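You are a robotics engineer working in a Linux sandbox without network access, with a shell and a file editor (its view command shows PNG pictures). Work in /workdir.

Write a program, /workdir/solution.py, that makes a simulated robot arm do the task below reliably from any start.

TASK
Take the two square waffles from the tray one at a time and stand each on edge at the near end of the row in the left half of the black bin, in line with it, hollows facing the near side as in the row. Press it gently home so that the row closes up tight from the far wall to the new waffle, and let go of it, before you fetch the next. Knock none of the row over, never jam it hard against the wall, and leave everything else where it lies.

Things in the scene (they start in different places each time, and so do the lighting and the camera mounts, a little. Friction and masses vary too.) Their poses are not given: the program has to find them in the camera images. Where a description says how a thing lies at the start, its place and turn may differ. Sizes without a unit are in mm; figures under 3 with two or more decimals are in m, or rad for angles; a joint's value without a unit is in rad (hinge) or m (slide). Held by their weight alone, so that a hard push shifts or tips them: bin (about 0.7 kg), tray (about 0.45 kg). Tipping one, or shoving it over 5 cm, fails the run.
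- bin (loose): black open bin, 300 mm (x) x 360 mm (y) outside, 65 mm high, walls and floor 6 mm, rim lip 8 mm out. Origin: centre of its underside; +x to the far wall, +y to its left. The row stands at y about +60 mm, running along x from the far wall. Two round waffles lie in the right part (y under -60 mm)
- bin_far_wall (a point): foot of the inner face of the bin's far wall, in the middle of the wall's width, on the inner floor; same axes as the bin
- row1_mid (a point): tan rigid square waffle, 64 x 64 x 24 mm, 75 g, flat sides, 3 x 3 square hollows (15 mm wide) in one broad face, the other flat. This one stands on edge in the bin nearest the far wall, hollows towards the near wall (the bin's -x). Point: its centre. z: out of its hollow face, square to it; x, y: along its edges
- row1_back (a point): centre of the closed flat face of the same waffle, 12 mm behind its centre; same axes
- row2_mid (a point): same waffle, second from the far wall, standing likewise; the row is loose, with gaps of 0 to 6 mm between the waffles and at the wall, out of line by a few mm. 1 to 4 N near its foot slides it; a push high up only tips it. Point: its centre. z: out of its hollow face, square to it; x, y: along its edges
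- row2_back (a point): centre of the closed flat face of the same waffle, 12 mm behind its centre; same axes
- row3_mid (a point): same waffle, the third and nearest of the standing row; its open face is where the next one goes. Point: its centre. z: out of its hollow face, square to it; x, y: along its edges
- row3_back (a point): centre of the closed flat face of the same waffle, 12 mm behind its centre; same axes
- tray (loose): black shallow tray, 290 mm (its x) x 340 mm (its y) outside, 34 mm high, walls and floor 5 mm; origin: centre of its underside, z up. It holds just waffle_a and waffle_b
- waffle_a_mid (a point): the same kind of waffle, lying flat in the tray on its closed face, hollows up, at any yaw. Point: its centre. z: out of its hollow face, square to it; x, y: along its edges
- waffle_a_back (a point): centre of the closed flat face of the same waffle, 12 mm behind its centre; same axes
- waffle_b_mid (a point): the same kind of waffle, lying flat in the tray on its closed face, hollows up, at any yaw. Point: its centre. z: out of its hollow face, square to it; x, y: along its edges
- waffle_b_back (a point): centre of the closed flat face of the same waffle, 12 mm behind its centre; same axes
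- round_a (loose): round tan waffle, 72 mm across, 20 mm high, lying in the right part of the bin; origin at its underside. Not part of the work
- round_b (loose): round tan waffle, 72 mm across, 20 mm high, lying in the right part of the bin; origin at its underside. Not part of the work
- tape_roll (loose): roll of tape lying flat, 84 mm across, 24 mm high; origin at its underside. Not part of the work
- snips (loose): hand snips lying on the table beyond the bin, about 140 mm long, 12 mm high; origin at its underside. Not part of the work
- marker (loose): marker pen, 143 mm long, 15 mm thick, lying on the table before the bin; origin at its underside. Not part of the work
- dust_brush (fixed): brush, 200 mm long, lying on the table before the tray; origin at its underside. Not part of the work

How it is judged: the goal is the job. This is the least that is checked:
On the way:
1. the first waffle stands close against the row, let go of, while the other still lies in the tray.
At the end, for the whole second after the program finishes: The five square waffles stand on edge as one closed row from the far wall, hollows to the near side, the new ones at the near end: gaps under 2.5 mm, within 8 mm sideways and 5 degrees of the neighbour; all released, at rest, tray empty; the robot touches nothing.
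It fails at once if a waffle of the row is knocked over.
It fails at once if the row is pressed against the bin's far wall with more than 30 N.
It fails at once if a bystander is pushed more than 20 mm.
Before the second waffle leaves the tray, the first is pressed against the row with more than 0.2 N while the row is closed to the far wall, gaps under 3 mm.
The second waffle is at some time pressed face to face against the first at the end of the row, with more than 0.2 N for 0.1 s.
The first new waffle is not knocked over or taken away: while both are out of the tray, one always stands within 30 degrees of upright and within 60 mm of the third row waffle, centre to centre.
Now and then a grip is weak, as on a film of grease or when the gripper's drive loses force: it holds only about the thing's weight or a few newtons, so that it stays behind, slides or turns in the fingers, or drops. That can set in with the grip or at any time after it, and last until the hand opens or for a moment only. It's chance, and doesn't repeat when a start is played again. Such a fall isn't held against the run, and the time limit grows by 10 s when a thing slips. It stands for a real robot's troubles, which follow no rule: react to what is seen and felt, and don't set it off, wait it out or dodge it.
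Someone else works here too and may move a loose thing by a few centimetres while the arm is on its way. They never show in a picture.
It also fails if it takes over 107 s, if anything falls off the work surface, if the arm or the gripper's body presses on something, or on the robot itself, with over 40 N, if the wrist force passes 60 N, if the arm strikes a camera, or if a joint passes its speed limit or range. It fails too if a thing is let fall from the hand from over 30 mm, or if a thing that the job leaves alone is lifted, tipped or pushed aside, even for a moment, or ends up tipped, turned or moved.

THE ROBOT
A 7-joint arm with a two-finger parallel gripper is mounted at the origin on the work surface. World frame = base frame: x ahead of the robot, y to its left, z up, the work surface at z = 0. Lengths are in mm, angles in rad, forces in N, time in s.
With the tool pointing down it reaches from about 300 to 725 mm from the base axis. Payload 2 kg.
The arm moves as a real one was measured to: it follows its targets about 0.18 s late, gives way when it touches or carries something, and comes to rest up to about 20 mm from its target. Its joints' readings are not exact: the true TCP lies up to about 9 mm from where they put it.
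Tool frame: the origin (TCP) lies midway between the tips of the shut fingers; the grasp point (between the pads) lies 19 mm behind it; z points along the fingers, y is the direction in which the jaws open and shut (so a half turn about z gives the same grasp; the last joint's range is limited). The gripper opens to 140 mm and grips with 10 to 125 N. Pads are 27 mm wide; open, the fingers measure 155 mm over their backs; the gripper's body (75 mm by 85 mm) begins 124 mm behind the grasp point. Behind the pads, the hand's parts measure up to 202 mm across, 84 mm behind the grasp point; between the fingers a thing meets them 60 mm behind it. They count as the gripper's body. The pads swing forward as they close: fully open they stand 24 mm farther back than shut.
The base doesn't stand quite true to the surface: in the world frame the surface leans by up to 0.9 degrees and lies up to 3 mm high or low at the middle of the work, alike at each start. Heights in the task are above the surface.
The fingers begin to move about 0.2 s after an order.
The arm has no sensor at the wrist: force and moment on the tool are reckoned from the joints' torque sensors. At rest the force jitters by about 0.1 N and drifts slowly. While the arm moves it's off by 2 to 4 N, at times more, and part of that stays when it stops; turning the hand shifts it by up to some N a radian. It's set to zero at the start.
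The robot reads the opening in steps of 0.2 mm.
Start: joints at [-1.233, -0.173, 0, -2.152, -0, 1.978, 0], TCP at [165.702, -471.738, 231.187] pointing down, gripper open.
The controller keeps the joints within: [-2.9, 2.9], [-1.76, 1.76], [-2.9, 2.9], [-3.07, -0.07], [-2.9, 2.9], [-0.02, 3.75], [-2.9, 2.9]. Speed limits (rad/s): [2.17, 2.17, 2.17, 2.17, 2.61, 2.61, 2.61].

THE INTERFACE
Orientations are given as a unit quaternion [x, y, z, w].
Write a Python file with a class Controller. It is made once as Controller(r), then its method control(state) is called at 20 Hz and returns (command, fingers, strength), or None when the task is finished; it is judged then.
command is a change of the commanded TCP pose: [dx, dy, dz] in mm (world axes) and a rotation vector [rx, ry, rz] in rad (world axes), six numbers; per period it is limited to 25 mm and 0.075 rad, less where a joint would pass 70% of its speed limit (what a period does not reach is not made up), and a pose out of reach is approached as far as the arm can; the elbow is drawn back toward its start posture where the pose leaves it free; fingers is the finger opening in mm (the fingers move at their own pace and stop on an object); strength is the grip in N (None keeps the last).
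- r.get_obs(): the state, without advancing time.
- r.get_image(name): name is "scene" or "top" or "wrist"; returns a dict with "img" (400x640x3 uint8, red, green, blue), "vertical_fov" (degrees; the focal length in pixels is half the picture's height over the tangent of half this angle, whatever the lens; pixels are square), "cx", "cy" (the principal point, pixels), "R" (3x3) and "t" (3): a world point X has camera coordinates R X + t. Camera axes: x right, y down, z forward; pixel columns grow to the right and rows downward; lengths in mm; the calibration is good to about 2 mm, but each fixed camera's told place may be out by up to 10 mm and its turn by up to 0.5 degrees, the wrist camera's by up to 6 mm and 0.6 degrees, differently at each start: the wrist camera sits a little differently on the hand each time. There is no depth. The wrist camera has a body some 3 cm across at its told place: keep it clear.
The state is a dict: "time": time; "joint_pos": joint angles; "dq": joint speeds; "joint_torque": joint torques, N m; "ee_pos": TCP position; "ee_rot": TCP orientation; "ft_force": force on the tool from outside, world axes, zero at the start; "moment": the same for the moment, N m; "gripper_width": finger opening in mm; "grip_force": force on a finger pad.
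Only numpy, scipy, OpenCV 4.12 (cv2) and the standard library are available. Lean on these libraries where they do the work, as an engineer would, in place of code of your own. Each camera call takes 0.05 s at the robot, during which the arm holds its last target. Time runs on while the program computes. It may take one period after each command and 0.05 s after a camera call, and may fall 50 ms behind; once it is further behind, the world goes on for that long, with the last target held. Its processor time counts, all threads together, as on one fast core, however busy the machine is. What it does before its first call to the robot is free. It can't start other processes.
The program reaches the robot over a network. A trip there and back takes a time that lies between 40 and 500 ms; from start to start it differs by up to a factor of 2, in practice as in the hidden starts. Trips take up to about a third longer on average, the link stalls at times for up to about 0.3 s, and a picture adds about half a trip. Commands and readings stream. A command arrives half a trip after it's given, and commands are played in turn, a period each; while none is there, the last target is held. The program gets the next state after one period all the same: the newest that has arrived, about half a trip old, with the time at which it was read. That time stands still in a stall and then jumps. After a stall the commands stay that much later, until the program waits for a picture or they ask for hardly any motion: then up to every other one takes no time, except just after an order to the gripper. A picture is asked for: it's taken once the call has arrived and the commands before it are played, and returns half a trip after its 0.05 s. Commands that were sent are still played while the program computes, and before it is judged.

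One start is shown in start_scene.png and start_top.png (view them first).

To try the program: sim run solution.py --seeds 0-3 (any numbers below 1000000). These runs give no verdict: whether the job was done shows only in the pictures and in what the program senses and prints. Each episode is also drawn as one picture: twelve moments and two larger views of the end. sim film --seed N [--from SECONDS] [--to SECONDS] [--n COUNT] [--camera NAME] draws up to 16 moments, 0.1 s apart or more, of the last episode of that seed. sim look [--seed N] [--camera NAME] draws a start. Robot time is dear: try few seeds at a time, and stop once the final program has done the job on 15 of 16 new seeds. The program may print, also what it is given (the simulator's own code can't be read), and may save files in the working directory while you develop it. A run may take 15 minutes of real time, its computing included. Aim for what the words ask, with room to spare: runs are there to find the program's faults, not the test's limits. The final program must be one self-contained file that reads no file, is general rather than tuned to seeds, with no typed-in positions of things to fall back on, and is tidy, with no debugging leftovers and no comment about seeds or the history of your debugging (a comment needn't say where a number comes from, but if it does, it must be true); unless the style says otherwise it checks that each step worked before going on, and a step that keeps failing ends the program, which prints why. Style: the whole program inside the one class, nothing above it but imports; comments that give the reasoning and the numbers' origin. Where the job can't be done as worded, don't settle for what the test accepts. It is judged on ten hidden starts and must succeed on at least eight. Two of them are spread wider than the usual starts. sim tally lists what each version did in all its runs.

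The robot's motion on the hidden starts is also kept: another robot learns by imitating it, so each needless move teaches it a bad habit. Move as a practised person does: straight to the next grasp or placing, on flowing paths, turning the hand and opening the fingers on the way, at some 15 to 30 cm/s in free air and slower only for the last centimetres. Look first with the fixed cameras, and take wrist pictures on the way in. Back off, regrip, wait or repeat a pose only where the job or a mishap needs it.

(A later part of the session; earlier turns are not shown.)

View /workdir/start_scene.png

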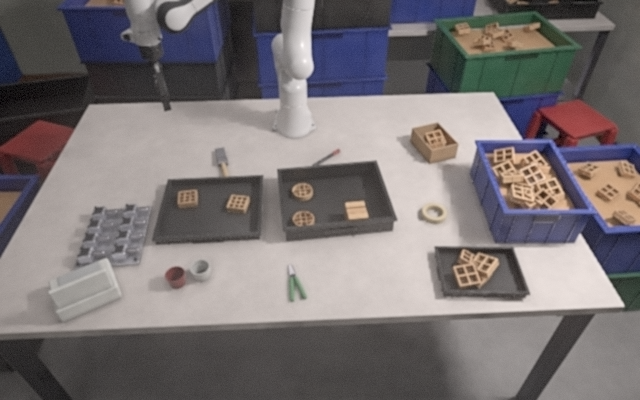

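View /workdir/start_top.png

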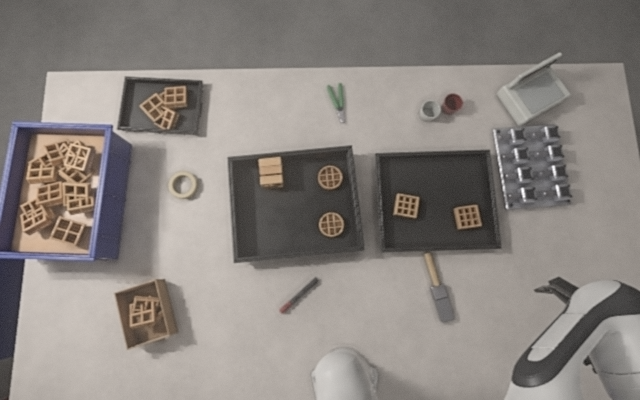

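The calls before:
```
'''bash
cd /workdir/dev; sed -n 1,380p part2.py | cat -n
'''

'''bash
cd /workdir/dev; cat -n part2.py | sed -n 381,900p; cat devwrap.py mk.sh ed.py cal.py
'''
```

```text
     1	    def tan_mask(self, pic):
     2	        return np.uint8(pic.tan > 0.6)
     3	
     4	    def blobs(self, pic, mask):
     5	        """Places of the patches in a top-picture mask that are big enough to be part of a waffle."""
     6	        mask = cv2.morphologyEx(mask, cv2.MORPH_CLOSE, np.ones((3, 3)))
     7	        mask = cv2.morphologyEx(mask, cv2.MORPH_OPEN, np.ones((4, 4)))
     8	        _, _, stats, centres = cv2.connectedComponentsWithStats(mask)
     9	        area = stats[1:, cv2.CC_STAT_AREA] * (pic.camera[2, 3] / pic.focal)**2
    10	        return [self.back_project(pic, centre, 25) for centre in centres[1:][area > 700]]
    11	
    12	    # ------------------------------------------------------------------ what is where
    13	    # The row and the round waffles are kept in the bin's frame, and the waffle that waits its
    14	    # turn in the tray's, so that they go along when their container is measured again.
    15	
    16	    def survey(self):
    17	        """The whole scene from the top camera."""
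    18	        pic = self.picture("top")
    19	        self.bin, self.tray = self.find_containers(pic)
    20	        row = [self.bin @ self.slot(i, self.ROW_Y, 3 * (i + 1)) for i in range(self.ROW_COUNT)]
    21	        (score, shift), = self.search(pic, [row], 30)
    22	        if score < 0.5:
    23	            raise self.GiveUp("there is no row of waffles in the bin")
    24	        parts = [self.rim_part(self.bin, self.BIN, [2, 2, 0.1, 1e-4, 1e-4, 0.01])]
    25	        parts += [self.waffle_part(self.moved(T, shift), [3, 4, 0.1, 1e-4, 1e-4, 0.02]) for T in row]
    26	        self.fit(pic, parts, (2, 2, 2))
    27	        self.row = [self.between(parts[0].T, part.T) for part in parts[1:]]
    28	
    29	        found = []
    30	        middle = self.tray @ self.pose((0, 0, self.TRAY.wall + self.WAFFLE[2]))
    31	        for _ in range(2):
    32	            part = self.find_waffle(pic, middle, np.radians(np.arange(0, 90, 10)), 125, found)
    33	            if part.score < 0.4 or not self.inside(self.tray, self.TRAY, part.T[:3, 3]):
    34	                raise self.GiveUp("there are not two waffles in the tray")
    35	            found.append(part.T)
    36	        self.waiting = [self.between(self.tray, T) for T in found]
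    37	
    38	        self.top_view = self.bin, self.tray
    39	        self.scenery = self.tan_mask(pic)
    40	        spots = [self.apply(np.linalg.inv(self.bin), spot) for spot in self.blobs(pic, self.scenery)]
    41	        self.rounds = [self.pose((x, y, self.BIN.wall + self.ROUND[2])) for x, y, _ in spots
    42	                       if abs(x) < self.BIN.x and -self.BIN.y < y < -20]
    43	        for T, shape in ((self.bin, self.BIN), (self.tray, self.TRAY)):
    44	            self.paint(self.scenery, self.project(pic, self.corners((T, (shape.x, shape.y, 30)))), 0)
    45	
    46	    def slot(self, index, y, short=0.0):
    47	        """The pose of the closed row's waffle number index, in the bin's frame."""
    48	        x = self.BIN.x - self.BIN.wall - (2 * index + 1) * self.WAFFLE[2] - short
    49	        return self.moved(self.STANDING, (x, y, self.BIN.wall + self.WAFFLE[0]))
    50	
    51	    def next_slot(self, short=0.0):
    52	        """In line with the row's last waffle, and up to 2 mm toward the line of the others."""
    53	        ys = [T[1, 3] for T in self.row]
    54	        return self.slot(len(ys), ys[-1] + np.clip(np.mean(ys) - ys[-1], -2, 2), short)
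    55	
    56	    def slack(self, row):
    57	        """By how much a row (in the bin's frame) is longer than it would be closed."""
    58	        return self.slot(len(row) - 1, 0)[0, 3] - row[-1][0, 3]
    59	
    60	    def other_waffles(self):
    61	        return [self.bin @ T for T in self.row] + [self.tray @ T for T in self.waiting]
    62	
    63	    def round_boxes(self):
    64	        return [(self.bin @ T, self.ROUND * [0.85, 0.85, 1]) for T in self.rounds]
    65	
    66	    def find_waffle(self, pic, guess, yaws, radius, others):
    67	        """A waffle that rests as guess does, but may be turned about the vertical and shifted."""
    68	        screens = self.waffle_boxes(others)
    69	        for _ in range(2):  # the second pass has the perspective right
    70	            poses = [self.moved(guess, 0, yaw * self.UP) for yaw in yaws]
    71	            results = self.search(pic, [[T] for T in poses], radius, screens)
    72	            best = np.argmax([score for score, _ in results])
    73	            guess, yaws, radius = self.moved(poses[best], results[best][1]), (-0.07, 0, 0.07), 10
    74	        near = pic.camera[2, 3] < 700
    75	        part = self.waffle_part(guess, [10, 10, 6, 0.03, 0.03, 0.2] if near else
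    76	                                [10, 10, 0.1, 1e-4, 1e-4, 0.2])
    77	        self.fit(pic, [part], (7, 5, 3, 2, 2) if near else (2, 2, 2), screens)
    78	        return part
    79	
    80	    def find_fallen(self, pic, spot):
    81	        """A waffle near spot in a wrist picture, resting any way up: flat, on edge or leaning."""
    82	        others = self.waffle_boxes(self.other_waffles())
    83	        matches = []
    84	        for tilt in np.radians([0, 20, 45, 68, 90, 112, 135, 160, 180]):
    85	            T = self.pose(spot, (0, tilt, 0))
    86	            T[2, 3] = self.BIN.wall + np.abs(T[2, :3]) @ self.WAFFLE
    87	            yaws = np.radians(np.arange(0, 90 if abs(T[2, 2]) > 0.99 else 360, 15))
    88	            poses = [self.moved(T, 0, yaw * self.UP) for yaw in yaws]
    89	            results = self.search(pic, [[T] for T in poses], 45, others + self.round_boxes())
    90	            ranked = sorted(zip(results, poses), key=lambda match: -match[0][0])
    91	            matches += [(score, self.moved(T, shift)) for (score, shift), T in ranked[:3]]
    92	        parts = [self.waffle_part(T, [10, 10, 10, 0.2, 0.2, 0.2])
    93	                 for _, T in sorted(matches, key=lambda match: -match[0])[:14]]
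    94	        for part in parts:
    95	            self.fit(pic, [part], (8, 6, 4, 3, 2, 2), others)
    96	        # A bare outline is easy to match, so the amount of edge explained counts as well.
    97	        return max(parts, key=lambda part: part.score**2 * part.seen)
    98	
    99	    def track_rim(self, pic, T, shape, shift):
   100	        """A container's pose in a wrist picture, whether or not it shares the shift that a waffle
   101	        in it has shown. T if too little of the rim is seen."""
   102	        parts = [self.rim_part(self.moved(T, share * shift), shape, [15, 15, 3, 0.005, 0.005, 0.05])
   103	                 for share in (0, 1)]
   104	        for part in parts:
   105	            self.fit(pic, [part], (22, 12, 6, 4))
   106	        best = max(parts, key=lambda part: part.score)
   107	        return best.T if best.score > 0.35 else T
   108	
   109	    def measure_row(self, pic, row):
   110	        """Bin and row (given in the bin's frame) together from a wrist picture, starting from the
   111	        last waffle, which is in plain view. Returns that waffle's score; below 0.5, the picture
   112	        is not trusted and nothing is updated."""
   113	        screens = self.waffle_boxes([pic.tool @ self.held]) if self.holding else []
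   114	        (_, shift), = self.search(pic, [[self.bin @ T for T in row]], 60, screens)
   115	        starts = [self.bin, self.moved(self.bin, shift)]
   116	        if np.linalg.norm(shift) > 20:  # if someone has moved the bin, it may be turned too
   117	            starts.append(self.track_rim(pic, self.bin, self.BIN, shift))
   118	        fits = []
   119	        for T in starts:
   120	            T = self.moved(T, self.align(pic, T @ row[-1], screens))
   121	            parts = [self.rim_part(T, self.BIN, [4, 4, 3, 0.015, 0.015, 0.02])]
   122	            parts += [self.waffle_part(T @ waffle, [2, 2, 0.2, 0.003, 0.005, 0.04], reach=3)
   123	                      for waffle in row]
   124	            self.fit(pic, parts, (9, 7, 5, 3, 2, 2), screens)
   125	            fits.append(parts)
   126	        parts = max(fits, key=lambda parts: parts[-1].score + 0.2 * parts[0].score)
   127	        if parts[-1].score >= 0.5:
   128	            self.bin = parts[0].T
   129	            self.row = [self.between(self.bin, part.T) for part in parts[1:]]
   130	        return parts[-1].score
   131	
   132	    def measure_held(self, pic):
   133	        """The waffle's pose in the hand. Returns how far it has slid or swivelled, in mm, which
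   134	        is infinite if it cannot be made out."""
   135	        def fitted(held, reaches=(9, 6, 4, 3, 3, 2, 2)):
   136	            part = self.waffle_part(pic.tool @ held, [6, 1.5, 6, 0.02, 0.15, 0.02], axes=pic.tool[:3, :3])
   137	            self.fit(pic, [part], reaches)
   138	            return part
   139	
   140	        aligned = self.moved(self.held, self.align(pic, pic.tool @ self.held, []) @ pic.tool[:3, :3])
   141	        parts = [fitted(aligned, (3, 3, 2, 2)), fitted(self.held)]
   142	        if max(part.score for part in parts) < 0.68:  # a weak grip lets it swivel about the pads and slide along them
   143	            swivels = [self.moved(self.held, 0, (0, angle, 0)) for angle in np.radians(np.arange(-96, 97, 12))]
   144	            results = self.search(pic, [[pic.tool @ T] for T in swivels], 35)
   145	            for k in np.argsort([-score for score, _ in results])[:4]:
   146	                # One picture leaves the distance open, so three are tried along the line of sight.
   147	                T = self.moved(swivels[k], pic.tool[:3, :3].T @ results[k][1])
   148	                sight = (T - self.mount)[:3, 3] / np.linalg.norm((T - self.mount)[:3, 3])
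   149	                T = self.moved(T, sight * ((swivels[k] - T)[:3, 3] @ sight))
   150	                parts += [fitted(self.moved(T, step * sight - (0, T[1, 3], 0))) for step in (-15, 0, 15)]
   151	        best = max(parts, key=lambda part: part.score**2 * part.seen)
   152	        if best.score < 0.4:
   153	            return np.inf
   154	        held = self.between(pic.tool, best.T)
   155	        slip = np.linalg.norm(self.difference(held, self.held) * np.repeat([1, self.WAFFLE[0]], 3))
   156	        self.held = self.upright(held)
   157	        return slip
   158	
   159	    def upright(self, held):
   160	        """Of a held waffle's four like frames, the one whose x is up when it stands in the row."""
   161	        frames = [held @ self.pose(turn=(0, 0, k * np.pi / 2)) for k in range(4)]
   162	        return min(frames, key=lambda T: T[1, 1])
   163	
   164	    # ------------------------------------------------------------------ planning
   165	
   166	    def grip_pose(self, lean):
   167	        """The tool in the waffle's frame, the hand leaning from the hollows' axis toward +x. The
   168	        pads' low corners stay 3.5 mm short of the closed face, so they touch neither the tray nor
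   169	        the row, and the patch they cover lies about the waffle's middle."""
   170	        c, s = np.cos(lean), np.sin(lean)
   171	        depth = -self.WAFFLE[2] + 3.5 + 13.5 * s
   172	        T = np.array([[c, 0, -s, -9 * s], [0, -1, 0, 0], [-s, 0, -c, depth], [0, 0, 0, 1]])
   173	        return T @ self.pose((0, 0, 3.6))  # at 64 mm the pads stand 3.6 mm behind the TCP
   174	
   175	    def standoff(self, tool):
   176	        """Where the approach to a grasp begins: the waffle shows between the fingers from there."""
   177	        return self.moved(tool, 25 * self.UP - 55 * tool[:3, 2])
   178	
   179	    def room(self, tool, waffle):
   180	        """The hand's least distance from walls and other waffles when it takes or leaves a
   181	        waffle; 0 if it would dip below the waffle's underside."""
   182	        boxes = self.hand_boxes(tool, self.OPEN) + self.hand_boxes(tool, 64)[::4]
   183	        boxes += [(tool @ self.pose((0, 0, -195)), np.array([37.5, 42.5, 52])),  # body
   184	                  (tool @ self.pose((0, 0, -300)), np.array([45, 45, 55])),  # wrist
   185	                  (tool @ self.mount, np.array([20, 20, 20]))]  # camera
   186	        grid = np.array(list(product((-1, 0, 1), (-1, 1), np.linspace(-1, 1, 6))))
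   187	        points = np.vstack([self.apply(T, grid * half) for T, half in boxes])
   188	        if points[:, 2].min() < self.corners((waffle, self.WAFFLE))[:, 2].min() + 1:
   189	            return 0.0
   190	        things = self.wall_boxes(self.bin, self.BIN) + self.wall_boxes(self.tray, self.TRAY)
   191	        things += self.waffle_boxes(self.tray @ T for T in self.waiting)
   192	        # The pads are meant to come close to the row's face, so it counts as 3 mm farther off.
   193	        things += [(self.bin @ T, self.WAFFLE - (0, 0, 3)) for T in self.row]
   194	        gaps = [np.maximum(np.abs((points - T[:3, 3]) @ T[:3, :3]) - half, 0) for T, half in things]
   195	        for T in self.rounds:
   196	            offset = points - (self.bin @ T)[:3, 3]
   197	            radial = np.c_[np.hypot(offset[:, 0], offset[:, 1]), offset[:, 2]]
   198	            gaps.append(np.maximum(radial - self.ROUND[1:], 0))
   199	        return min(np.linalg.norm(gap, axis=1).min() for gap in gaps)
   200	
   201	    def posture(self, tool):
   202	        """Joints for a pose, and a cost that grows toward joint limits and singular postures.
   203	
   204	        The search starts with the forearm rolled toward the hand's lean. A hand that points
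   205	        straight away from the base then comes out on the side of the stretched-out wrist
   206	        that the bin, lying to the left, calls for.
   207	        """
   208	        bearing = np.arctan2(tool[1, 3], tool[0, 3])
   209	        local = self.pose(turn=(0, 0, -bearing))[:3, :3] @ tool[:3, :3]
   210	        out, left, _ = local[:, 2]
   211	        roll = np.arctan2(left - 0.1 * (out > 0.4), 0.55 - out)
   212	        q = np.array([bearing, 0.2, 0, -2.2, roll, 2.3, 0])
   213	        spin = self.kinematics(q)[0][:3, :3].T @ tool[:3, 0]
   214	        q[6] = np.clip(np.arctan2(spin[1], spin[0]), -2.7, 2.7)
   215	        q = self.joints_toward(q, tool, 5 * self.POSTURE_PULL, 10, 0.5)
   216	        q = self.joints_toward(q, tool, 0, 2, 0.5)
   217	        T, J, _ = self.kinematics(q)
   218	        margin = np.minimum(q - self.Q_LOW, self.Q_HIGH - q).min()
   219	        if np.linalg.norm(self.difference(tool, T) * self.TO_MM) > 2 or margin < 0.08:
   220	            return q, np.inf
   221	        return q, 0.1 / margin + (0.1 / np.linalg.svd(J)[1][-1])**2
   222	
   223	    def travel(self, q_from, q_to):
   224	        return np.max(np.abs(q_to - q_from) / self.Q_SPEED)
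   225	
   226	    def plan_grasp(self, waffle):
   227	        """The best way to take a waffle, however it rests, or None.
   228	
   229	        A direct grasp can go straight to the row. Failing one, any grasp will do that lets
   230	        the waffle be parked for a second one.
   231	        """
   232	        slot = self.bin @ self.next_slot()
   233	        placings = {}
   234	        for direct, flips, leans in ((True, (0,), (48, 43, 54, 88)), (False, (0, 1), (45, 20, 0, 88))):
   235	            options = []
   236	            for flip, quarter, lean in product(flips, range(4), leans):
   237	                grip = self.grip_pose(np.radians(lean))
   238	                frame = waffle @ self.pose(turn=(flip * np.pi, 0, 0)) @ self.pose(turn=(0, 0, quarter * np.pi / 2))
   239	                tool = frame @ grip
   240	                if tool[2, 2] > -0.55 or (room := self.room(tool, waffle)) < 2.5:
   241	                    continue
   242	                q, cost = self.posture(tool)
   243	                cost += 12 / room + self.travel(self.q_model, q)
   244	                if direct:
   245	                    if lean not in placings:
   246	                        placings[lean] = self.posture(slot @ grip)
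   247	                    q_place, strain = placings[lean]
   248	                    cost += strain + self.travel(q, q_place) + 0.03 * abs(lean - 48)
   249	                elif flip and lean < 40:
   250	                    cost += 3  # too steep to tip the waffle onto its edge
   251	                if np.isfinite(cost):
   252	                    options.append(SimpleNamespace(cost=cost, direct=direct, room=room,
   253	                                                   tool=self.between(waffle, tool)))
   254	            if options:
   255	                return min(options, key=lambda option: option.cost)
   256	        return None
   257	
   258	    def plan_parking(self):
   259	        """A free spot and an attitude in which to leave the held waffle so that it can be taken
   260	        again for the row: hollows up or on edge, and hollows down only as a last resort."""
   261	        now = self.ref @ self.held
   262	        spots = [self.apply(self.bin, (-40, self.ROW_Y, self.BIN.wall))]
   263	        spots += [self.apply(self.tray, (x, y, self.TRAY.wall))
   264	                  for x, y in ((0, 0), *product((-50, 50), (-70, 70)))]
   265	        spots = [spot for spot in spots
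   266	                 if all(np.linalg.norm(spot - T[:3, 3]) > 95 for T in self.other_waffles())]
   267	        options = []
   268	        for axis, sign, spot, eighth in product(range(3), (1, -1), spots, range(-3, 5)):
   269	            level = Rotation.align_vectors([self.UP], [sign * now[:3, axis]])[0].as_rotvec()
   270	            rest = self.moved(self.moved(now, 0, level), 0, eighth * np.pi / 4 * self.UP)
   271	            rest[:3, 3] = spot + (self.WAFFLE[axis] + 1.5) * self.UP
   272	            if (rest @ np.linalg.inv(self.held))[2, 2] < -0.55:
   273	                effort = np.linalg.norm(self.difference(rest, now) * self.TO_MM)
   274	                options.append((effort + 2000 * (rest[2, 2] < -0.5), rest))
   275	        for _, rest in sorted(options, key=lambda option: option[0]):
   276	            tool = rest @ np.linalg.inv(self.held)
   277	            if self.room(tool, rest) > 8 and self.posture(tool)[1] < 1.5:
   278	                plan = self.plan_grasp(rest)
   279	                if plan and (plan.direct or rest[2, 2] < -0.5):
   280	                    return rest
   281	        raise self.GiveUp("there is no way to put the waffle down for a new grip")
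   282	
   283	    def can_place(self):
   284	        """Whether the waffle, as it now sits in the hand, can be pressed against the row."""
   285	        waffle = self.bin @ self.next_slot(self.slack(self.row))
   286	        tool = waffle @ np.linalg.inv(self.held)
   287	        return tool[2, 2] < -0.55 and self.room(tool, waffle) > 1.5 and self.posture(tool)[1] < 10
   288	
   289	    def lookout(self):
   290	        """The tool's pose on the way in to the row from which the camera sees the row past the
   291	        held waffle. The hand still points some 40 degrees to the right of straight away from the
   292	        base: pointing straight away at this height would stretch the wrist out, a singularity."""
   293	        aside = 35 if self.held[2, 0] > -0.85 else 75  # a steep hand hides more of the row
   294	        waffle = self.bin @ self.moved(self.next_slot(self.slack(self.row) + 20), (0, -aside, 105))
   295	        askew = np.arctan2(waffle[1, 3], waffle[0, 3]) - np.arctan2(self.bin[1, 0], self.bin[0, 0])
   296	        return self.moved(waffle, 0, -np.clip(0.72 - askew, 0.2, 0.7) * self.UP) @ np.linalg.inv(self.held)
   297	
   298	    def tool_at(self, short):
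   299	        """The tool's pose with the held waffle that far short of its place. The waffle rides
   300	        1.5 mm over the floor, and its foot leads by a degree so that the push acts low down.
   301	        In trials it touched about 1.5 mm sooner than the camera said, which is allowed for."""
   302	        waffle = self.moved(self.next_slot(short + 1.5), 1.5 * self.UP, (0, -0.017, 0))
   303	        return self.bin @ waffle @ np.linalg.inv(self.held)
   304	
   305	    def is_near(self, goal, distance, turn):
   306	        move = self.difference(goal, self.ref)
   307	        return np.linalg.norm(move[:3]) < distance and np.linalg.norm(move[3:]) < turn
   308	
   309	    # ------------------------------------------------------------------ steps
   310	
   311	    def way_out(self):
   312	        """The point toward which the hand leaves: an open one draws back along its fingers so
   313	        as not to brush the waffle between them, a full one rises."""
   314	        here = self.ref[:3, 3]
   315	        return here if self.holding or here[2] > 90 else here - 70 * self.ref[:3, 2] + 30 * self.UP
   316	
   317	    def transfer(self, goal):
   318	        """Free motion to goal, in an arc that clears the bin's rim and the row (70 mm high)."""
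   319	        if self.is_near(goal, 90, 0.5) and min(goal[2, 3], self.ref[2, 3]) > 55:
   320	            poses = self.path([], goal)
   321	        else:
   322	            via = np.array([self.way_out(), goal[:3, 3]])
   323	            via[:, 2] = np.maximum(via[:, 2], 165 if self.holding else 135)
   324	            poses = self.path(via, goal, self.posture(goal)[0])
   325	        yield from self.follow(poses, 22)  # a big turn alone shifts the force reading by 10 N
   326	        yield from self.hold(0.1)
   327	
   328	    def pick(self, waffle):
   329	        """Take the waffle and return the grasp used. The waffle is measured on the way in, as
   330	        the top camera is too coarse and someone may have moved it meanwhile."""
   331	        self.fingers = self.OPEN
   332	        plan = None
   333	        for _ in range(4):
   334	            plan = plan or self.plan_grasp(waffle)
   335	            if plan is None:
   336	                raise self.GiveUp("the waffle lies where the fingers cannot get at it")
   337	            around = self.is_near(waffle @ plan.tool, 30, 0.5)  # as after a grip that failed
   338	            if not around:
   339	                yield from self.transfer(self.standoff(waffle @ plan.tool))
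   340	            pic = self.wrist_picture()
   341	            part = self.find_waffle(pic, waffle, np.radians([0, -13, 13, -26, 26, -39, 39]), 60,
   342	                                    self.other_waffles())
   343	            if part.score < 0.55:
   344	                part = max(part, self.find_fallen(pic, waffle[:3, 3]), key=lambda p: p.score**2 * p.seen)
   345	            if part.score < 0.35:
   346	                self.last_seen = None
   347	                raise self.Mishap("the waffle is not where it was seen")
   348	            shift, turn = np.split(self.difference(part.T, waffle), 2)
   349	            if self.inside(self.tray, self.TRAY, waffle[:3, 3]):
   350	                self.tray = self.track_rim(pic, self.tray, self.TRAY, shift)
   351	            waffle = self.last_seen = part.T
   352	            tool = waffle @ plan.tool
   353	            if (np.linalg.norm(turn) > 0.4 or self.room(tool, waffle) < min(plan.room, 8) / 2
   354	                    or not np.isfinite(self.posture(tool)[1])):
   355	                plan = None
   356	            elif part.score > 0.55 and np.linalg.norm(shift) < 45:
   357	                break
   358	        else:
   359	            raise self.Mishap("the waffle could not be measured well enough to take it")
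   360	        via = [] if around else tool[:3, 3] + 0.6 * (self.standoff(tool) - tool)[:3, 3]
   361	        yield from self.follow(self.path(via, tool, speed=180, end_speed=60))
   362	        yield from self.close_on(waffle)
   363	        return plan
   364	
   365	    def close_on(self, waffle):
   366	        """Shut the fingers, and check the grip by their opening and their force."""
   367	        self.fingers = 0.0
   368	        for _ in range(24):
   369	            yield from self.hold(self.DT)
   370	            if self.state["grip_force"] > self.GRIP / 2:
   371	                break
   372	        # Under 60 N the pads read about 3 mm less than the waffle's width.
   373	        wide_enough = abs(self.state["gripper_width"] - (2 * self.WAFFLE[0] - 2)) < 4
   374	        if not wide_enough or self.state["grip_force"] < self.GRIP / 2:
   375	            yield from self.let_go()
   376	            raise self.Mishap("the grip is weak" if wide_enough else "the fingers missed the waffle's sides")
   377	        self.holding = True
   378	        held = self.between(self.measured(), waffle)
   379	        held[1, 3] = 0  # the pads centre it
   380	        self.held = self.upright(held)
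```

```text
   381	
   382	    def let_go(self):
   383	        self.holding = False
   384	        self.fingers = self.OPEN
   385	        for _ in range(30):
   386	            yield from self.hold(self.DT)
   387	            if self.state["gripper_width"] > self.OPEN - 20:
   388	                self.push = np.zeros(3)
   389	                return
   390	        raise self.GiveUp("the fingers do not open")
   391	
   392	    def carry_to_row(self):
   393	        """Go to the lookout and measure waffle, row and bin in one picture. Returns whether the
   394	        waffle could be made out in the hand."""
   395	        for _ in range(2):
   396	            yield from self.transfer(self.lookout())
   397	            pic = self.wrist_picture()
   398	            if not np.isfinite(self.measure_held(pic)):
   399	                yield from self.hold(0.3)  # if it is just falling out, the fingers will tell
   400	                return False
   401	            if self.measure_row(pic, self.row) >= 0.5:
   402	                return True
   403	        raise self.GiveUp("the row's last waffle is not standing where it should")
   404	
   405	    def press(self):
   406	        """Set the waffle down before the row and slide it home. Returns whether it was felt to
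   407	        come up against the closed row. A light push stays on.
   408	
   409	        The row slides at 1 to 4 N, and in trials the whole bin slid at 3 to 6 N, so force alone
   410	        cannot always tell the wall. The hand goes to the place that the camera gave and creeps
   411	        on from there until it feels more than the row's friction, or feels the row and stops.
   412	        """
   413	        ahead = self.bin[:3, 0]
   414	        meet = self.slack(self.row)
   415	        end = min(meet, 0)
   416	        friction = 4 if meet > 3 else 2  # a row that is closed already does not slide
   417	        home = self.mark = self.tool_at(end)
   418	        via = [] if self.is_near(home, 60, 0.5) else self.tool_at(meet + 20)[:3, 3] + 20 * self.UP
   419	        yield from self.follow(self.path(via, self.tool_at(meet + 8), speed=220, end_speed=60))
   420	
   421	        short, speed, force = meet + 8, 5.0, 0.0
   422	        readings = {}  # by time, so that a stalled link does not look like a stalled hand
   423	        while short > end - 10:
   424	            speed = min(speed + 3, 20, 4 + 6 * max(short - end, 0))
   425	            short -= speed * self.DT
   426	            if short < meet + 0.5:
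   427	                force = min(force + 0.3, 1.5)
   428	            self.push = force * ahead
   429	            yield from self.follow([self.tool_at(short)])
   430	            readings[self.state["time"]] = (ahead @ (self.state["ee_pos"] - home[:3, 3]),
   431	                                            -ahead @ self.state["ft_force"])
   432	            past, felt = np.array(list(readings.values())).T
   433	            if len(past) < 12:  # these are from before the touch: they give the force's zero
   434	                continue
   435	            felt, still = np.mean(felt[-2:]) - np.median(felt[4:11]), np.ptp(past[-4:]) < 0.25
   436	            past = past[-1]
   437	            blocked = felt > friction or (felt > 2 and (past > 2.5 or (still and past > -1)))
   438	            if past > 7 or felt > 10 or (blocked and short < end):
   439	                break
   440	        print('DBG press t %.1f meet %.1f over %.1f past %.1f felt %.1f'%(self.state['time'],meet,end-short,past,felt))
   441	        self.push = 0.7 * ahead
   442	        return felt > 2 and past > -7
   443	
   444	    def off_slot(self, waffle):
   445	        """How a waffle lies against its place in the row: ahead and to the left in mm, then its
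   446	        lean toward the wall and its other misalignment in degrees."""
   447	        x, y, _, *turn = self.difference(self.between(self.bin, waffle), self.next_slot())
   448	        roll, lean, yaw = np.degrees(turn)
   449	        return x, y, lean, np.hypot(roll, yaw)
   450	
   451	    def bring_home(self):
   452	        """Press the held waffle against the row. Returns "home", "standing" if it stands before
   453	        the row but needs a new grip, or None if it has to be parked."""
   454	        near = self.is_near(self.tool_at(0), 60, 0.5)
   455	        for _ in range(3):
   456	            if not (near or (yield from self.carry_to_row())) or not self.can_place():
   457	                return None
   458	            arrived = yield from self.press()
   459	            pic = self.wrist_picture()
   460	            slip = self.measure_held(pic)
   461	            waffle = self.last_seen = pic.tool @ self.held
   462	            # The row has been pushed along at least as far as the waffle now reaches.
   463	            reach = self.corners((self.between(self.bin, waffle), self.WAFFLE))[:, 0].max()
   464	            slack = max(self.next_slot()[0, 3] + self.WAFFLE[2] - reach, 0)
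   465	            self.close_row(slack)
   466	            # Well inside the task's 8 mm and 5 degrees. Leaning on the row would leave a gap at the foot.
   467	            ahead, aside, lean, askew = self.off_slot(waffle)
   468	            print('DBG pressed',arrived,round(slip,1),np.round(self.off_slot(waffle),1))
   469	            if arrived and slip < 4 and ahead > -8 and abs(aside) < 4.5 and -5 < lean < 3 and askew < 3:
   470	                self.close_row(0)
   471	                return "home"
   472	            self.push = np.zeros(3)
   473	            if not np.isfinite(slip):
   474	                yield from self.hold(0.3)  # if it is just falling out, the fingers will tell
   475	                return None
   476	            if slip >= 4:  # more pressing would only slip again
   477	                print(f"At {self.state['time']:.1f} s the waffle slid in the fingers.")
   478	                if not self.can_place():
   479	                    return None
   480	                yield from self.follow(self.path([], self.tool_at(self.slack(self.row) + 4), speed=60))
   481	                self.last_seen = self.ref @ self.held
   482	                return "standing"
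   483	            near = arrived  # if the row was not felt where expected, it is looked at again
   484	        raise self.GiveUp("the row cannot be pressed closed")
   485	
   486	    def close_row(self, slack):
   487	        """Note that the row has been pushed together to within slack."""
   488	        self.row = [self.slot(i, T[1, 3], np.clip(self.slot(i, 0)[0, 3] - T[0, 3], 0, slack))
   489	                    for i, T in enumerate(self.row)]
   490	
   491	    def release(self):
   492	        """Let go of the waffle at the row's end and check that it stays there."""
   493	        before = self.last_seen
   494	        yield from self.let_go()
   495	        pic = self.wrist_picture()
   496	        aligned = self.moved(before, self.align(pic, before, []))
   497	        parts = [self.waffle_part(T, [3, 3, 3, 0.02, 0.02, 0.03]) for T in (before, aligned)]
   498	        for part in parts:
   499	            self.fit(pic, [part], (3, 3, 2, 2))
   500	        part = max(parts, key=lambda part: part.score)
   501	        ahead, aside, lean, askew = self.off_slot(part.T)
   502	        print('DBG released',round(part.score,2),np.round(self.off_slot(part.T),1))
   503	        if part.score < 0.5:
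   504	            raise self.Mishap("the waffle did not stay where it was put")
   505	        self.last_seen = part.T
   506	        if ahead < min(self.off_slot(before)[0], 0) - 4.5 or abs(aside) > 6 or abs(lean) > 5 or askew > 4:
   507	            raise self.Mishap("the waffle shifted as it was let go")
   508	        row = self.row + [self.slot(len(self.row), self.next_slot()[1, 3] + aside)]
   509	        if not self.waiting:  # the first is seen again when the second is brought
   510	            yield from self.follow(self.path([], self.moved(self.ref, self.way_out() - self.ref[:3, 3])))
   511	            sc=self.measure_row(self.wrist_picture(), row)
   512	            print('DBG final',round(sc,2),np.round([self.slack(self.row[:k+1]) for k in range(len(self.row))],1),np.round([T[1,3] for T in self.row],1))
   513	            if sc < 0.5:
   514	                raise self.Mishap("the waffle was disturbed as the hand withdrew")
   515	        self.row = row
   516	
   517	    def park(self):
   518	        """Put the held waffle down for a new grip."""
   519	        for _ in range(2):
   520	            rest = self.plan_parking()
   521	            yield from self.transfer(self.moved(rest, 70 * self.UP) @ np.linalg.inv(self.held))
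   522	            if not 8 < self.measure_held(self.wrist_picture()) < np.inf:
   523	                break
   524	        # Measuring may have renamed the waffle's sides, so the nearest like frame is taken.
   525	        now = self.ref @ self.held
   526	        rest = min((rest @ self.pose(turn=(0, 0, k * np.pi / 2)) for k in range(4)),
   527	                   key=lambda T: np.linalg.norm(self.difference(T, now)[3:]))
   528	        yield from self.follow(self.path([], rest @ np.linalg.inv(self.held), speed=180, end_speed=50), 15)
   529	        self.last_seen = rest
   530	        yield from self.let_go()
   531	
   532	    def new_blobs(self):
   533	        """Tan patches in the top picture that nothing known accounts for, nearest the hand first."""
   534	        pic = self.picture("top")
   535	        mask = self.tan_mask(pic) & (1 - cv2.dilate(self.scenery, np.ones((3, 3))))
   536	        T_bin, T_tray = self.top_view
   537	        known = self.waffle_boxes([T_bin @ T for T in self.row] + [T_tray @ T for T in self.waiting])
   538	        for T, half in known + [(T_bin @ T, self.ROUND) for T in self.rounds]:
   539	            self.paint(mask, self.project(pic, self.corners((T, half + 3))), 0)
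   540	        return sorted(self.blobs(pic, mask), key=lambda spot: np.linalg.norm(spot - self.ref[:3, 3]))
   541	
   542	    def find_lost(self):
   543	        """Find a waffle that has fallen: roughly from the top, then exactly from the wrist."""
   544	        yield from self.hold(0.3)
   545	        for stand_aside in (False, True):
   546	            if stand_aside:  # the arm may be hiding it from the top camera
   547	                yield from self.transfer(self.kinematics(self.Q_START)[0])
   548	            for spot in self.new_blobs()[:2]:
   549	                views = []
   550	                for yaw in np.arange(8) * np.pi / 4:  # a slant shows the sides as well as the top
   551	                    frame = self.pose(spot, yaw * self.UP) @ self.grip_pose(0.4)
   552	                    view = frame @ self.pose((25, 0, -115))
   553	                    q, cost = self.posture(view)
   554	                    views.append((cost + 2 * self.travel(self.q_model, q), view))
   555	                cost, view = min(views, key=lambda option: option[0])
   556	                if not np.isfinite(cost):
   557	                    continue
   558	                yield from self.transfer(view)
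   559	                pic = self.wrist_picture()
   560	                part = self.find_fallen(pic, spot)
   561	                if part.score > 0.45:
   562	                    if self.inside(self.bin, self.BIN, spot):
   563	                        self.bin = self.track_rim(pic, self.bin, self.BIN, np.zeros(3))
   564	                    self.last_seen = part.T
   565	                    return
   566	        raise self.GiveUp("the waffle that fell cannot be found")
   567	
   568	    def add_to_row(self):
   569	        """Get the waffle at last_seen into the row, starting over from wherever a try leaves it."""
   570	        for _ in range(self.TRIES):
   571	            try:
   572	                if self.holding:
   573	                    yield from self.park()
   574	                if self.last_seen is None:
   575	                    yield from self.find_lost()
   576	                plan = yield from self.pick(self.last_seen)
   577	                outcome = (yield from self.bring_home()) if plan.direct else None
   578	                if outcome == "home":
   579	                    yield from self.release()
   580	                    return
   581	                if outcome == "standing":
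   582	                    yield from self.let_go()
   583	            except self.Mishap as mishap:
   584	                print(f"At {self.state['time']:.1f} s {mishap}.")
   585	                if not self.holding:
   586	                    self.fingers = self.OPEN
   587	                yield from self.brake()
   588	                # A waffle that was lost while the hand was still over it has stayed behind.
   589	                if self.last_seen is not None and np.linalg.norm((self.last_seen - self.ref)[:2, 3]) > 110:
   590	                    self.last_seen = None
   591	        raise self.GiveUp(f"the waffle is still not in the row after {self.TRIES} tries")
   592	
   593	    def job(self):
   594	        self.calibrate_wrist()
   595	        self.survey()
   596	        # The waffle on the right, nearer the hand's start, goes first.
   597	        self.waiting.sort(key=lambda T: -(self.tray @ T)[1, 3])
   598	        while self.waiting:
   599	            self.last_seen = self.tray @ self.waiting.pop()
   600	            yield from self.add_to_row()
   601	        print(f"Done: {len(self.row)} waffles stand in a closed row.")

import pickle, time as _time, os, traceback
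Base = Controller
class _R:
    def __init__(s, r, c): s.r, s.c = r, c
    def get_obs(s):
        o = s.r.get_obs(); s.c.L['obs'].append(o); return o
    def get_image(s, n):
        d = s.r.get_image(n); s.c.L['shots'].append((n, s.c.state['time'], d)); return d
class Controller(Base):
    def __init__(s, r):
        s.L = dict(ticks=[], shots=[], fits=[], obs=[], ev=[]); s.mark = None
        Base.__init__(s, _R(r, s))
    def picture(s, n):
        s.L['ev'].append(pickle.dumps({k: v for k, v in vars(s).items() if k in 'bin tray row waiting rounds held mount told_mount scenery top_view holding last_seen state q_model ref'.split()})); p = Base.picture(s, n); p.idx = len(s.L['shots']) - 1; return p
    def fit(s, pic, parts, reaches, screens=()):
        Base.fit(s, pic, parts, reaches, screens)
        s.L['fits'].append((pic.idx, pic.camera.copy(), [*pic.screens, *screens], [dict(vars(p)) for p in parts]))
    def control(s, st):
        t = _time.process_time()
        try: out = Base.control(s, st)
        except Exception: print(traceback.format_exc()); out = None
        s.L['ticks'].append(dict(st=st, ref=s.ref.copy(), model=s.history[-1], bias=s.bias.copy(), qt=s.q_target.copy(), cmd=None if out is None else out[0], fingers=s.fingers, cpu=_time.process_time() - t, mark=s.mark, bin=getattr(s, 'bin', None)))
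        if out is None:
            s.L['shots'].append(('top', st['time'], s.robot.r.get_image('top')))
            name = '%d_%d' % (_time.time() % 100000, os.getpid())
            pickle.dump(s.L, open('/workdir/data/run_%s.pkl' % name, 'wb')); print('log', name)
        return out
cd /workdir/dev; cat part1.py part2.py > ../solution.py; cat ../solution.py devwrap.py > try.py
class F:
    def __init__(s,f): s.f=f;s.s=open(f).read()
    def rep(s,a,b):
        assert s.s.count(a)==1,(s.s.count(a),a)
        s.s=s.s.replace(a,b);s.save()
    def span(s,a,b,new):
        i=s.s.index(a);j=s.s.index(b,i) if b else len(s.s);s.s=s.s[:i]+new+s.s[j:];s.save()
    def save(s): open(s.f,'w').write(s.s)
from rp import *
from itertools import product
stall={('19925',3):-1.7,('19925',7):-2.5,('20473',3):-5,('20473',11):-3,('20361',4):-.3}
def look(c,L,i):
    r=c.robot;r.d=L['shots'][i][2];r.o=L['obs'][i-2];snap=pickle.loads(L['ev'][i]);vars(c).update(snap);c.holding=True;c.idx=i;c.F=[]
    return c.wrist_picture()
if __name__=='__main__':
  for (n,i),s in stall.items():
    L=show.load(n);c=C(Rb());pic=look(c,L,i);c.measure_held(pic);c.measure_row(pic,c.row,True)
    t=L['shots'][i][1];mk=[k['mark'] for k in L['ticks'] if k['st']['time']>t+2.6][0]
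    print(n,i,'stall',s,'new home',c.difference(c.tool_at(0),mk)[:3].round(1))
  # signed residual by edge class on well-lit pick pictures
  acc={}
  for n,i in (('20508',2),('20508',11),('20473',2),('20473',10),('20328',2),('20361',2)):
    L=show.load(n);c=C(Rb());pic=look(c,L,i);p=c.find_waffle(pic,c.last_seen,np.radians([0]),60,[])
    pt,al,out=c.visible_edges(pic,p,pic.screens,True)
    X=c.apply(p.T,pt);px=c.project(pic,X);d=c.project(pic,c.apply(p.T,pt+al*.01))-px;nn=d[:,::-1]*[1,-1];nn/=np.linalg.norm(nn,axis=1)[:,None]
    ax=abs(nn).argmax(1);nn*=np.sign(nn[np.arange(len(nn)),ax])[:,None]
    m,cl=c.find_edges(pic,px,nn,np.ones(len(px),bool),2,True)
    E=c.upright(c.between(pic.tool,p.T));loc=c.apply(np.linalg.inv(pic.tool@E),X)
    for k in range(len(m)):
        if cl[k]>.3 and abs(al[k,2])<.5: acc.setdefault((int(ax[k]),round(loc[k,1-ax[k]],1),round(loc[k,2],1)),[]).append(m[k])
  for k in sorted(acc):print(k,len(acc[k]),'%.2f +- %.2f'%(np.median(acc[k]),np.std(acc[k])))
  # straightness of the tray rim
  for n,i in (('19925',2),('20473',2),('20508',11)):
    L=show.load(n);c=C(Rb());pic=look(c,L,i);T=c.track_rim(pic,c.tray,c.TRAY,np.zeros(3));p=c.rim_part(T,c.TRAY,[9,9,9,.05,.05,.05]);c.fit(pic,[p],(4,3,2,2))
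    pt,al,out=c.visible_edges(pic,p,pic.screens,True);px=c.project(pic,c.apply(p.T,pt));nn=c.project(pic,c.apply(p.T,pt+al*.01))-px;nn=nn[:,::-1]*[1,-1];nn/=np.linalg.norm(nn,axis=1)[:,None]
    nn*=np.sign(((c.project(pic,c.apply(p.T,pt+out*.01))-px)*nn).sum(1))[:,None];m,cl=c.find_edges(pic,px,nn,np.zeros(len(px),bool),3,True);ok=(cl>.5)&(px>4).all(1)&(px<[636,396]).all(1)
    print(n,p.T[2,3].round(1),np.degrees(p.T[:2,2]).round(1),[(int(a),int(b),round(float(x),1)) for (a,b),x in zip(px[ok][::5],m[ok][::5])])
```

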